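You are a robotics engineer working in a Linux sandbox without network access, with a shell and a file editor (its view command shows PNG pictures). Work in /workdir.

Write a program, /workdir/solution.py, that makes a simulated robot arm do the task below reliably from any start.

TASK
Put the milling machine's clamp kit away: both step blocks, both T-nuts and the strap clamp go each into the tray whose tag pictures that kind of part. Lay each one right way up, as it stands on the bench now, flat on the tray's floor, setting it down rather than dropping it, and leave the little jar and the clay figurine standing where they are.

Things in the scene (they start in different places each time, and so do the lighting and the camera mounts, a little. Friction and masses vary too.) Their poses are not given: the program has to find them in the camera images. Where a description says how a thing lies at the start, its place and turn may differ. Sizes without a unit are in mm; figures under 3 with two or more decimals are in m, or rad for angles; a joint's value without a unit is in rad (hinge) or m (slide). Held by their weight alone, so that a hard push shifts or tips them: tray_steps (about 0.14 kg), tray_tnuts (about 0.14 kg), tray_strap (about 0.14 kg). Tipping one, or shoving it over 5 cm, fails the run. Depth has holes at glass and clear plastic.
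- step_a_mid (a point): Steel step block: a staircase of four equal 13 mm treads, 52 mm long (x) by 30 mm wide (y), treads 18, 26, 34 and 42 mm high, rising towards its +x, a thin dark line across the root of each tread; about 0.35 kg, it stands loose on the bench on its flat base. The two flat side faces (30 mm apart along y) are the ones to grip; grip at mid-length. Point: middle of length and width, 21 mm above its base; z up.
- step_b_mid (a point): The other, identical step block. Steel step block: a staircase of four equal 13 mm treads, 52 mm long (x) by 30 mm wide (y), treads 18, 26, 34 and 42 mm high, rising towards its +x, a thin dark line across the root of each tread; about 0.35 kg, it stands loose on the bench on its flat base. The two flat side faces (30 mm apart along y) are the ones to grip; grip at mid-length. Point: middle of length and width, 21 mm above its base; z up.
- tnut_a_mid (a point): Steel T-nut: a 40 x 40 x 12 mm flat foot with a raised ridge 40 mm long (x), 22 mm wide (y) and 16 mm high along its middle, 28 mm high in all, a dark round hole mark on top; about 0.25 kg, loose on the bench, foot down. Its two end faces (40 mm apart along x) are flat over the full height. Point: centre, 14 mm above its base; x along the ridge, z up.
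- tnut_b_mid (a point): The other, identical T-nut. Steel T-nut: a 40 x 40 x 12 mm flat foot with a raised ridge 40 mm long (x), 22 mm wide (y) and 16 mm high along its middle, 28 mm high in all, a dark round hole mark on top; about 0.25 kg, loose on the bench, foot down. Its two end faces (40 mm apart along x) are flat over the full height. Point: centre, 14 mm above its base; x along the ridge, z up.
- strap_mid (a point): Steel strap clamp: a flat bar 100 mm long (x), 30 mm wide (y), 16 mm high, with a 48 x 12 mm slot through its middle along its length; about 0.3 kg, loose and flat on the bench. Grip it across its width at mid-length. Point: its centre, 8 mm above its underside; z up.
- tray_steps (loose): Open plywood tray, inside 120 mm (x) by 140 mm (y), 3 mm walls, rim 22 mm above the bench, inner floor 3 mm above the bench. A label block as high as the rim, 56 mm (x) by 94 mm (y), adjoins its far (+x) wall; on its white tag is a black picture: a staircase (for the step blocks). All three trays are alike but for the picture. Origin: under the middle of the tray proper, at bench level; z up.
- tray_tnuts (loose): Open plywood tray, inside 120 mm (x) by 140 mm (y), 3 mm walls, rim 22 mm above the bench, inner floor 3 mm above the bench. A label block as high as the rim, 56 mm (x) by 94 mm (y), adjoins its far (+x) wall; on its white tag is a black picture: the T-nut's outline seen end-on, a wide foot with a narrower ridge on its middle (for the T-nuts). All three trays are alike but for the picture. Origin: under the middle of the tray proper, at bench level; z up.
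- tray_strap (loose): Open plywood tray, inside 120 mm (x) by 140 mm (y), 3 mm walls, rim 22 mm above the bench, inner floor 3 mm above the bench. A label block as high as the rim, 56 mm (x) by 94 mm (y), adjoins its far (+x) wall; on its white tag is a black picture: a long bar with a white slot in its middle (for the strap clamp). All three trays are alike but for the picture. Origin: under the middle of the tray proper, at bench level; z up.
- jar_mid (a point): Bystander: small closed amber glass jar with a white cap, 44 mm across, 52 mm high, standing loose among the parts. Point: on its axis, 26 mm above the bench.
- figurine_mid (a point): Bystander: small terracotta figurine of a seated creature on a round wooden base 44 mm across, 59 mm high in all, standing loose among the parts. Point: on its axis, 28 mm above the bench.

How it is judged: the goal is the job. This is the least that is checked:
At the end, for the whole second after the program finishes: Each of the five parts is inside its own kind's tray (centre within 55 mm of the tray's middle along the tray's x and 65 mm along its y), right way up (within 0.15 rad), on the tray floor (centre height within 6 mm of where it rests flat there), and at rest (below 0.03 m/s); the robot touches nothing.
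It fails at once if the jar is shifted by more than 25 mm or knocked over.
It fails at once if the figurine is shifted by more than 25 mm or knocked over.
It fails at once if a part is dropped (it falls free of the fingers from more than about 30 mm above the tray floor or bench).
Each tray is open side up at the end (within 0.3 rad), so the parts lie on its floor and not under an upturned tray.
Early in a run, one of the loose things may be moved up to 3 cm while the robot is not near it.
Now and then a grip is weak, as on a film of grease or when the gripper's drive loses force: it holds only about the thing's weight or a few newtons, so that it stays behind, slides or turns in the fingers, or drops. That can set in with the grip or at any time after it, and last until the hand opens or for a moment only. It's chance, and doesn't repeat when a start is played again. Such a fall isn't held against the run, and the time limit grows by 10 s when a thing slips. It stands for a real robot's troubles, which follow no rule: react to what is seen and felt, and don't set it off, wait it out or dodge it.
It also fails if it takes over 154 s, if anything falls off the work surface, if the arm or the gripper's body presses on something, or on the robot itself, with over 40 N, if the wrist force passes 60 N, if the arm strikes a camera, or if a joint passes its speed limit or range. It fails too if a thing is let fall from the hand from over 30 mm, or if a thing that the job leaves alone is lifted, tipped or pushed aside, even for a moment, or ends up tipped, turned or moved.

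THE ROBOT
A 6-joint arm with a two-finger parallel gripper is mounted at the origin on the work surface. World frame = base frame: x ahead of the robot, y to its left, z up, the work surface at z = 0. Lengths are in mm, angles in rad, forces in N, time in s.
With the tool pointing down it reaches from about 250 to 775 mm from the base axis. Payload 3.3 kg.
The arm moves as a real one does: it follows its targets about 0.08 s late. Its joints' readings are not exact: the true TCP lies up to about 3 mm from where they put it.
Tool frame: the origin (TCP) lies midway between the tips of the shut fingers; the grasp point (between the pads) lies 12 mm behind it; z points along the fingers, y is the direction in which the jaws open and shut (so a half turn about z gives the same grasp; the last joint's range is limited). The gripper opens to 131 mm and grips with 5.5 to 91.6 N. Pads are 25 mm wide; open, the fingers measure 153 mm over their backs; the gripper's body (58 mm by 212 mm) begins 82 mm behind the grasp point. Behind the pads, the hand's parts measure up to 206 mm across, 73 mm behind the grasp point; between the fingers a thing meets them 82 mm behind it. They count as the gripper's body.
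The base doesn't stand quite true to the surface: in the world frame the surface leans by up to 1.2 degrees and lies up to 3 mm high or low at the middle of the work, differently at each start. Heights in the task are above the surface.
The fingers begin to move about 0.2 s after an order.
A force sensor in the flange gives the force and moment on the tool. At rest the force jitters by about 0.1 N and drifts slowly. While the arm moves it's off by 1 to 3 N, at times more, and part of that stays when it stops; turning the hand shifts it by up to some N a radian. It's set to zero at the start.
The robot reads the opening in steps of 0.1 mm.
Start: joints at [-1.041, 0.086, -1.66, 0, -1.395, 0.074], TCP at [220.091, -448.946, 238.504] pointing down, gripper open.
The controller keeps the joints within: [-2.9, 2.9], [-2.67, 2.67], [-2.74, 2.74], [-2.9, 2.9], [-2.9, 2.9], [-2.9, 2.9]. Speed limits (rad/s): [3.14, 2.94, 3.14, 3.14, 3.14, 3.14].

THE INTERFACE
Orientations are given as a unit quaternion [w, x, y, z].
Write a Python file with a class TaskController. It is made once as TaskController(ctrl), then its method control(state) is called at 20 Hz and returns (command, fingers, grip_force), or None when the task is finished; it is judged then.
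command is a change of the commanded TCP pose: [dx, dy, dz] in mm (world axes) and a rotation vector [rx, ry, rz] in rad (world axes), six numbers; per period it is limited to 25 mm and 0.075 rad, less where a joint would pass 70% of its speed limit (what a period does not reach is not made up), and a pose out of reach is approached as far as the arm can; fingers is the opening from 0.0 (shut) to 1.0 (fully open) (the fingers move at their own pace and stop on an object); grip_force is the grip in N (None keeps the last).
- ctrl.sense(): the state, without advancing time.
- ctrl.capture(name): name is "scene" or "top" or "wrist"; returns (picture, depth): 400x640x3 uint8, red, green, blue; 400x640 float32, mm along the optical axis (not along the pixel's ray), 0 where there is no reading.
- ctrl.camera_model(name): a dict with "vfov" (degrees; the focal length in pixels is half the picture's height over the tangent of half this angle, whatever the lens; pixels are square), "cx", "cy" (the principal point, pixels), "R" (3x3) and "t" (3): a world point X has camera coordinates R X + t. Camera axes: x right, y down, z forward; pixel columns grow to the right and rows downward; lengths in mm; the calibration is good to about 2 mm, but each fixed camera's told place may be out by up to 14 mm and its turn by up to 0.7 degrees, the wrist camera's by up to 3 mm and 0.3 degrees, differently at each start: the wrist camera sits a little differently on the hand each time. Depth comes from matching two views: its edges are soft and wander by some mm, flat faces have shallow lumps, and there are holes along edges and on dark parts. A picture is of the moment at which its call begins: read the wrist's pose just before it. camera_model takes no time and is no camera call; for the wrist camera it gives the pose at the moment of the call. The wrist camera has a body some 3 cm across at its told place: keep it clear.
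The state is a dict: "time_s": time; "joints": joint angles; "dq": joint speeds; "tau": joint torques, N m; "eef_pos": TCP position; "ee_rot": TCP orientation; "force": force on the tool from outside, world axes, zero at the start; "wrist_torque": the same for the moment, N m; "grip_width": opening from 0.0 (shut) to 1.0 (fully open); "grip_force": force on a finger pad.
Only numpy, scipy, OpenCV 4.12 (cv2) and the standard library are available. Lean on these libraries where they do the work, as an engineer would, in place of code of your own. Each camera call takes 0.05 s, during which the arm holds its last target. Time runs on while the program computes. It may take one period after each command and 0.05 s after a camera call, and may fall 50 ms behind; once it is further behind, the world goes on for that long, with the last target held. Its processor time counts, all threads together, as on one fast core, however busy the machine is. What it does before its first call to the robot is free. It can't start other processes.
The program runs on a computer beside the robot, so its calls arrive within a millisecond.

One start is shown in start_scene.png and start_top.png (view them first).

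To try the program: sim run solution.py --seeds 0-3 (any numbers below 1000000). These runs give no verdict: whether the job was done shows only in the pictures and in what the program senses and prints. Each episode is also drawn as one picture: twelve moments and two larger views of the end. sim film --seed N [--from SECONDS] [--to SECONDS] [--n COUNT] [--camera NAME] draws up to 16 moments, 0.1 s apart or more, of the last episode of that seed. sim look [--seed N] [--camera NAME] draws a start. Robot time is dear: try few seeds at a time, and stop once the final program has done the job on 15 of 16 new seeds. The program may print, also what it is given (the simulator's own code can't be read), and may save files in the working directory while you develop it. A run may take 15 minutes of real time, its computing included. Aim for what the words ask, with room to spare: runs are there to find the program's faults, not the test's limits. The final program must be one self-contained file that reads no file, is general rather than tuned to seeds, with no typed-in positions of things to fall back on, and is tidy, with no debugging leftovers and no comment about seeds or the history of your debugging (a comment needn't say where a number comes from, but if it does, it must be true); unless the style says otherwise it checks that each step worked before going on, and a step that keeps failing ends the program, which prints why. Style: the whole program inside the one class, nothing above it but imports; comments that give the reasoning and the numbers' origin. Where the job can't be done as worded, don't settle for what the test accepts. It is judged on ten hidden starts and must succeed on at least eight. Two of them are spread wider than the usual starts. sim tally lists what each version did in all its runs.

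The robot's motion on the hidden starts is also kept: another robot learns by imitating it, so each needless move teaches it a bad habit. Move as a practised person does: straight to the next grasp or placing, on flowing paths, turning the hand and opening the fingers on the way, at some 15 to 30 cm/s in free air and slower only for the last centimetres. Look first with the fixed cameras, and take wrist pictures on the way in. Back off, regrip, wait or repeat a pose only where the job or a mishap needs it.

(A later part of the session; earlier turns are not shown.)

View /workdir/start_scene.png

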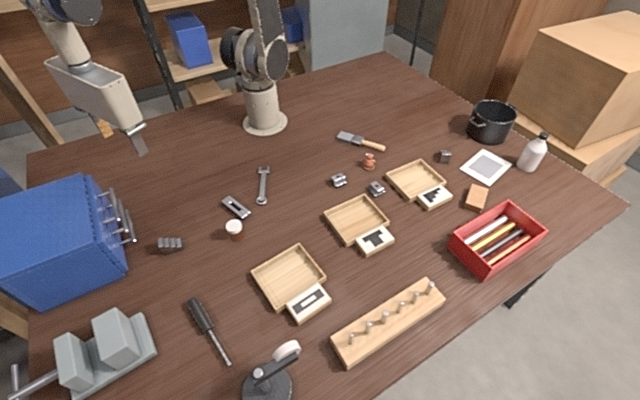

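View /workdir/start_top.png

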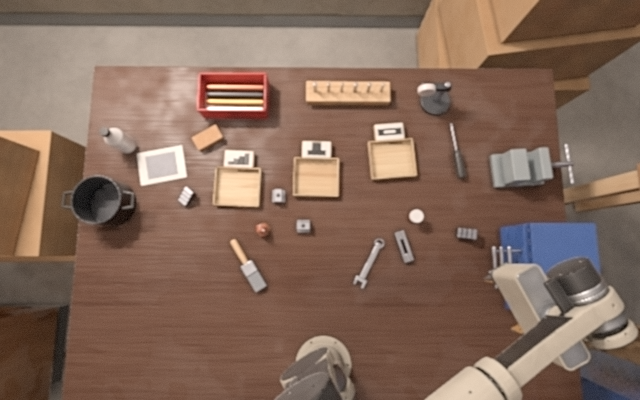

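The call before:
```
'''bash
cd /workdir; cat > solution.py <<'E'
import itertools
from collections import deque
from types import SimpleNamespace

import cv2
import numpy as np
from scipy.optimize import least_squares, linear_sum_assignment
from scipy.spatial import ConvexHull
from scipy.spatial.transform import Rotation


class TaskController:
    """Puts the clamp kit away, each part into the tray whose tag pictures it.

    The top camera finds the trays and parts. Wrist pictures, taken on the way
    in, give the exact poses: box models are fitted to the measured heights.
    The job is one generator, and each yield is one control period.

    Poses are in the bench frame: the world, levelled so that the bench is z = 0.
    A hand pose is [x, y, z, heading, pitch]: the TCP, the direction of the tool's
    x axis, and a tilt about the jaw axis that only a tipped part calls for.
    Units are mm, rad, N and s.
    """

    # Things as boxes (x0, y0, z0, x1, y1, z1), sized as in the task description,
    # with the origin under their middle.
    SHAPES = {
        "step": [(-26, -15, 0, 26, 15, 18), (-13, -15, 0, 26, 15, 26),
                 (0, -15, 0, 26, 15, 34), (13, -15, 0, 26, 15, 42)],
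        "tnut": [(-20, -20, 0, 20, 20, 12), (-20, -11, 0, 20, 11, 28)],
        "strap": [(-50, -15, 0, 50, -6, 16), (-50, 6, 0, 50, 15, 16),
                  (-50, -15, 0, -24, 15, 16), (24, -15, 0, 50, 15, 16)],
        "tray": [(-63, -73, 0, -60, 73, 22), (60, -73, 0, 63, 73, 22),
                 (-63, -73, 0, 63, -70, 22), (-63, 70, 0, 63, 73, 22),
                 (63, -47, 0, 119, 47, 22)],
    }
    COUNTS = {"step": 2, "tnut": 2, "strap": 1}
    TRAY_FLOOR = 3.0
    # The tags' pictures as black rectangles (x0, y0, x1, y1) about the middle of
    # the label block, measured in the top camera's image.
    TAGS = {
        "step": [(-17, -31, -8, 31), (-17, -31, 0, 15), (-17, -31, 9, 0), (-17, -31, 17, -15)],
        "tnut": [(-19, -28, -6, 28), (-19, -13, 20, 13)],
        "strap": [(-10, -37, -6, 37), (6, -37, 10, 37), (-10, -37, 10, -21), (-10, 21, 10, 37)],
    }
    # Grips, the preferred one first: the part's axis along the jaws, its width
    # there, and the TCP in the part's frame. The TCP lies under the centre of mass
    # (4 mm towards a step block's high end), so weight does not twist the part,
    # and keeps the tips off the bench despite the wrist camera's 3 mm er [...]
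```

View /workdir/pics/a.png

```text
  tag [97.6 54.6 40.8]
  tag [59.1 95.6 24.4]
  tag [31.5  3.  96. ]
data/p0_1126.pkl 1.3011294979999999 1.0614548420000003
   step 0.09/0.05 | 0.10/0.06 | 0.34/0.05 | 0.38/0.23 | 0.41/0.05 | 0.43/0.26
   tnut 0.10/0.05 | 0.15/0.05 | 0.47/0.03 | 0.52/0.04 | 0.52/0.15 | 0.61/0.21
   strap 0.19/0.04 | 0.67/0.20 | 0.68/0.19 | 0.74/0.17 | 0.85/0.05
   tray 0.18/0.17 | 0.22/0.16 | 0.22/0.18 | 0.47/0.23 | 0.61/0.14
  tag [97.9 56.6 41.2]
  tag [63.2 98.  20.7]
  tag [32.3  3.2 96.5]
data/p1_1127.pkl 0.6556841419999997 1.1321846540000005
   step 0.09/0.05 | 0.18/0.05 | 0.37/0.26 | 0.41/0.05 | 0.44/0.12 | 0.45/0.06
   tnut 0.12/0.05 | 0.15/0.06 | 0.40/0.05 | 0.45/0.23 | 0.48/0.03 | 0.50/0.05
   strap 0.28/0.04 | 0.70/0.19 | 0.72/0.19 | 0.79/0.18 | 0.87/0.03
   tray 0.17/0.16 | 0.19/0.17 | 0.20/0.17 | 0.58/0.14 | 0.72/0.24
  tag [97.3 55.3 37.5]
  tag [62.7 97.5 17.8]
  tag [34.4  5.6 96.2]
data/p2_1878.pkl 0.5204711399999997 1.0537291780000002
   step 0.08/0.06 | 0.13/0.05 | 0.39/0.07 | 0.39/0.07 | 0.44/0.24 | 0.63/0.16
   tnut 0.09/0.07 | 0.12/0.07 | 0.42/0.03 | 0.44/0.05 | 0.54/0.06 | 0.60/0.07
   strap 0.22/0.06 | 0.65/0.21 | 0.70/0.20 | 0.73/0.20 | 0.73/0.19
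   tray 0.19/0.16 | 0.19/0.15 | 0.21/0.17 | 0.42/0.17 | 0.61/0.20
  tag [35.   4.  96.1]
  tag [65.3 98.2 22.9]
  tag [97.5 54.2 42.3]
data/p3_1876.pkl 0.478332483 0.7224668210000003
   step 0.13/0.07 | 0.14/0.06 | 0.38/0.07 | 0.40/0.30 | 0.46/0.05 | 0.57/0.19
   tnut 0.09/0.07 | 0.11/0.04 | 0.41/0.20 | 0.46/0.05 | 0.47/0.03 | 0.49/0.18
   strap 0.24/0.04 | 0.70/0.19 | 0.70/0.21 | 0.75/0.18 | 0.87/0.05
   tray 0.18/0.14 | 0.18/0.16 | 0.21/0.16 | 0.43/0.16 | 0.59/0.20
  tag [60.3 96.5 23.5]
  tag [97.9 55.8 43.9]
  tag [32.6 -0.6 95. ]
data/p4_1875.pkl 0.4810279340000001 0.865597824
   step 0.09/0.06 | 0.13/0.07 | 0.39/0.05 | 0.42/0.07 | 0.46/0.28 | 0.47/0.06
   tnut 0.08/0.05 | 0.10/0.06 | 0.43/0.07 | 0.45/0.14 | 0.48/0.05 | 0.51/0.04
   strap 0.22/0.05 | 0.69/0.21 | 0.73/0.19 | 0.76/0.19 | 0.85/0.04
   tray 0.17/0.17 | 0.18/0.17 | 0.22/0.17 | 0.57/0.19 | 0.65/0.22
  tag [62.7 96.7 22.9]
  tag [97.8 56.  42.6]
  tag [32.8  1.6 96.6]
data/p5_1881.pkl 0.5747599060000006 1.0982528679999994
   step 0.09/0.05 | 0.16/0.06 | 0.38/0.06 | 0.39/0.05 | 0.41/0.29 | 0.57/0.17
   tnut 0.10/0.05 | 0.11/0.05 | 0.43/0.05 | 0.46/0.19 | 0.46/0.04 | 0.48/0.02
   strap 0.18/0.06 | 0.69/0.20 | 0.73/0.18 | 0.81/0.20 | 0.89/0.05
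   tray 0.19/0.17 | 0.19/0.17 | 0.21/0.15 | 0.47/0.24 | 0.60/0.15
  tag [97.6 56.8 39.6]
  tag [60.9 97.1 18.7]
  tag [39.8  8.7 96.1]
data/p6_3268.pkl 0.5566026279999985 1.118202484000001
   step 0.09/0.07 | 0.11/0.08 | 0.34/0.07 | 0.36/0.08 | 0.42/0.30 | 0.57/0.13
   tnut 0.15/0.06 | 0.17/0.07 | 0.43/0.02 | 0.44/0.04 | 0.45/0.15 | 0.61/0.07
   strap 0.18/0.05 | 0.71/0.20 | 0.73/0.20 | 0.75/0.18 | 0.76/0.21
   tray 0.18/0.15 | 0.18/0.14 | 0.18/0.16 | 0.47/0.22 | 0.62/0.22
  tag [32.7  3.7 96.1]
  tag [97.4 57.5 38.6]
  tag [60.1 95.6 22.2]
data/p7_3265.pkl 0.5344832269999991 1.1145265350000013
   step 0.08/0.07 | 0.09/0.07 | 0.38/0.29 | 0.41/0.07 | 0.45/0.07 | 0.56/0.16
   tnut 0.10/0.06 | 0.13/0.07 | 0.40/0.16 | 0.49/0.04 | 0.49/0.07 | 0.58/0.07
   strap 0.15/0.06 | 0.71/0.20 | 0.75/0.22 | 0.76/0.20 | 0.77/0.20
   tray 0.19/0.19 | 0.20/0.17 | 0.27/0.20 | 0.53/0.22 | 0.58/0.17
  tag [59.9 97.2 22.1]
  tag [30.  -0.  95.9]
  tag [98.  56.2 42.8]
data/p8_3271.pkl 0.5463209029999998 1.0928445620000016
   step 0.14/0.06 | 0.16/0.05 | 0.37/0.05 | 0.37/0.05 | 0.40/0.30 | 0.47/0.05
   tnut 0.10/0.04 | 0.14/0.05 | 0.44/0.02 | 0.45/0.04 | 0.50/0.13 | 0.53/0.13
   strap 0.25/0.04 | 0.63/0.19 | 0.75/0.18 | 0.76/0.22 | 0.77/0.19
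   tray 0.18/0.19 | 0.18/0.16 | 0.19/0.18 | 0.55/0.24 | 0.62/0.19
  tag [63.9 97.7 23.5]
  tag [97.6 54.7 41.2]
  tag [30.1  2.7 96.1]
data/p9_3274.pkl 0.5148167289999996 1.1393321669999992
   step 0.07/0.06 | 0.17/0.06 | 0.37/0.06 | 0.41/0.30 | 0.43/0.07 | 0.57/0.22
   tnut 0.08/0.06 | 0.11/0.06 | 0.41/0.05 | 0.48/0.25 | 0.55/0.06 | 0.56/0.07
   strap 0.25/0.06 | 0.71/0.20 | 0.74/0.21 | 0.75/0.20 | 0.81/0.19
   tray 0.16/0.17 | 0.19/0.16 | 0.21/0.18 | 0.54/0.21 | 0.69/0.29
```

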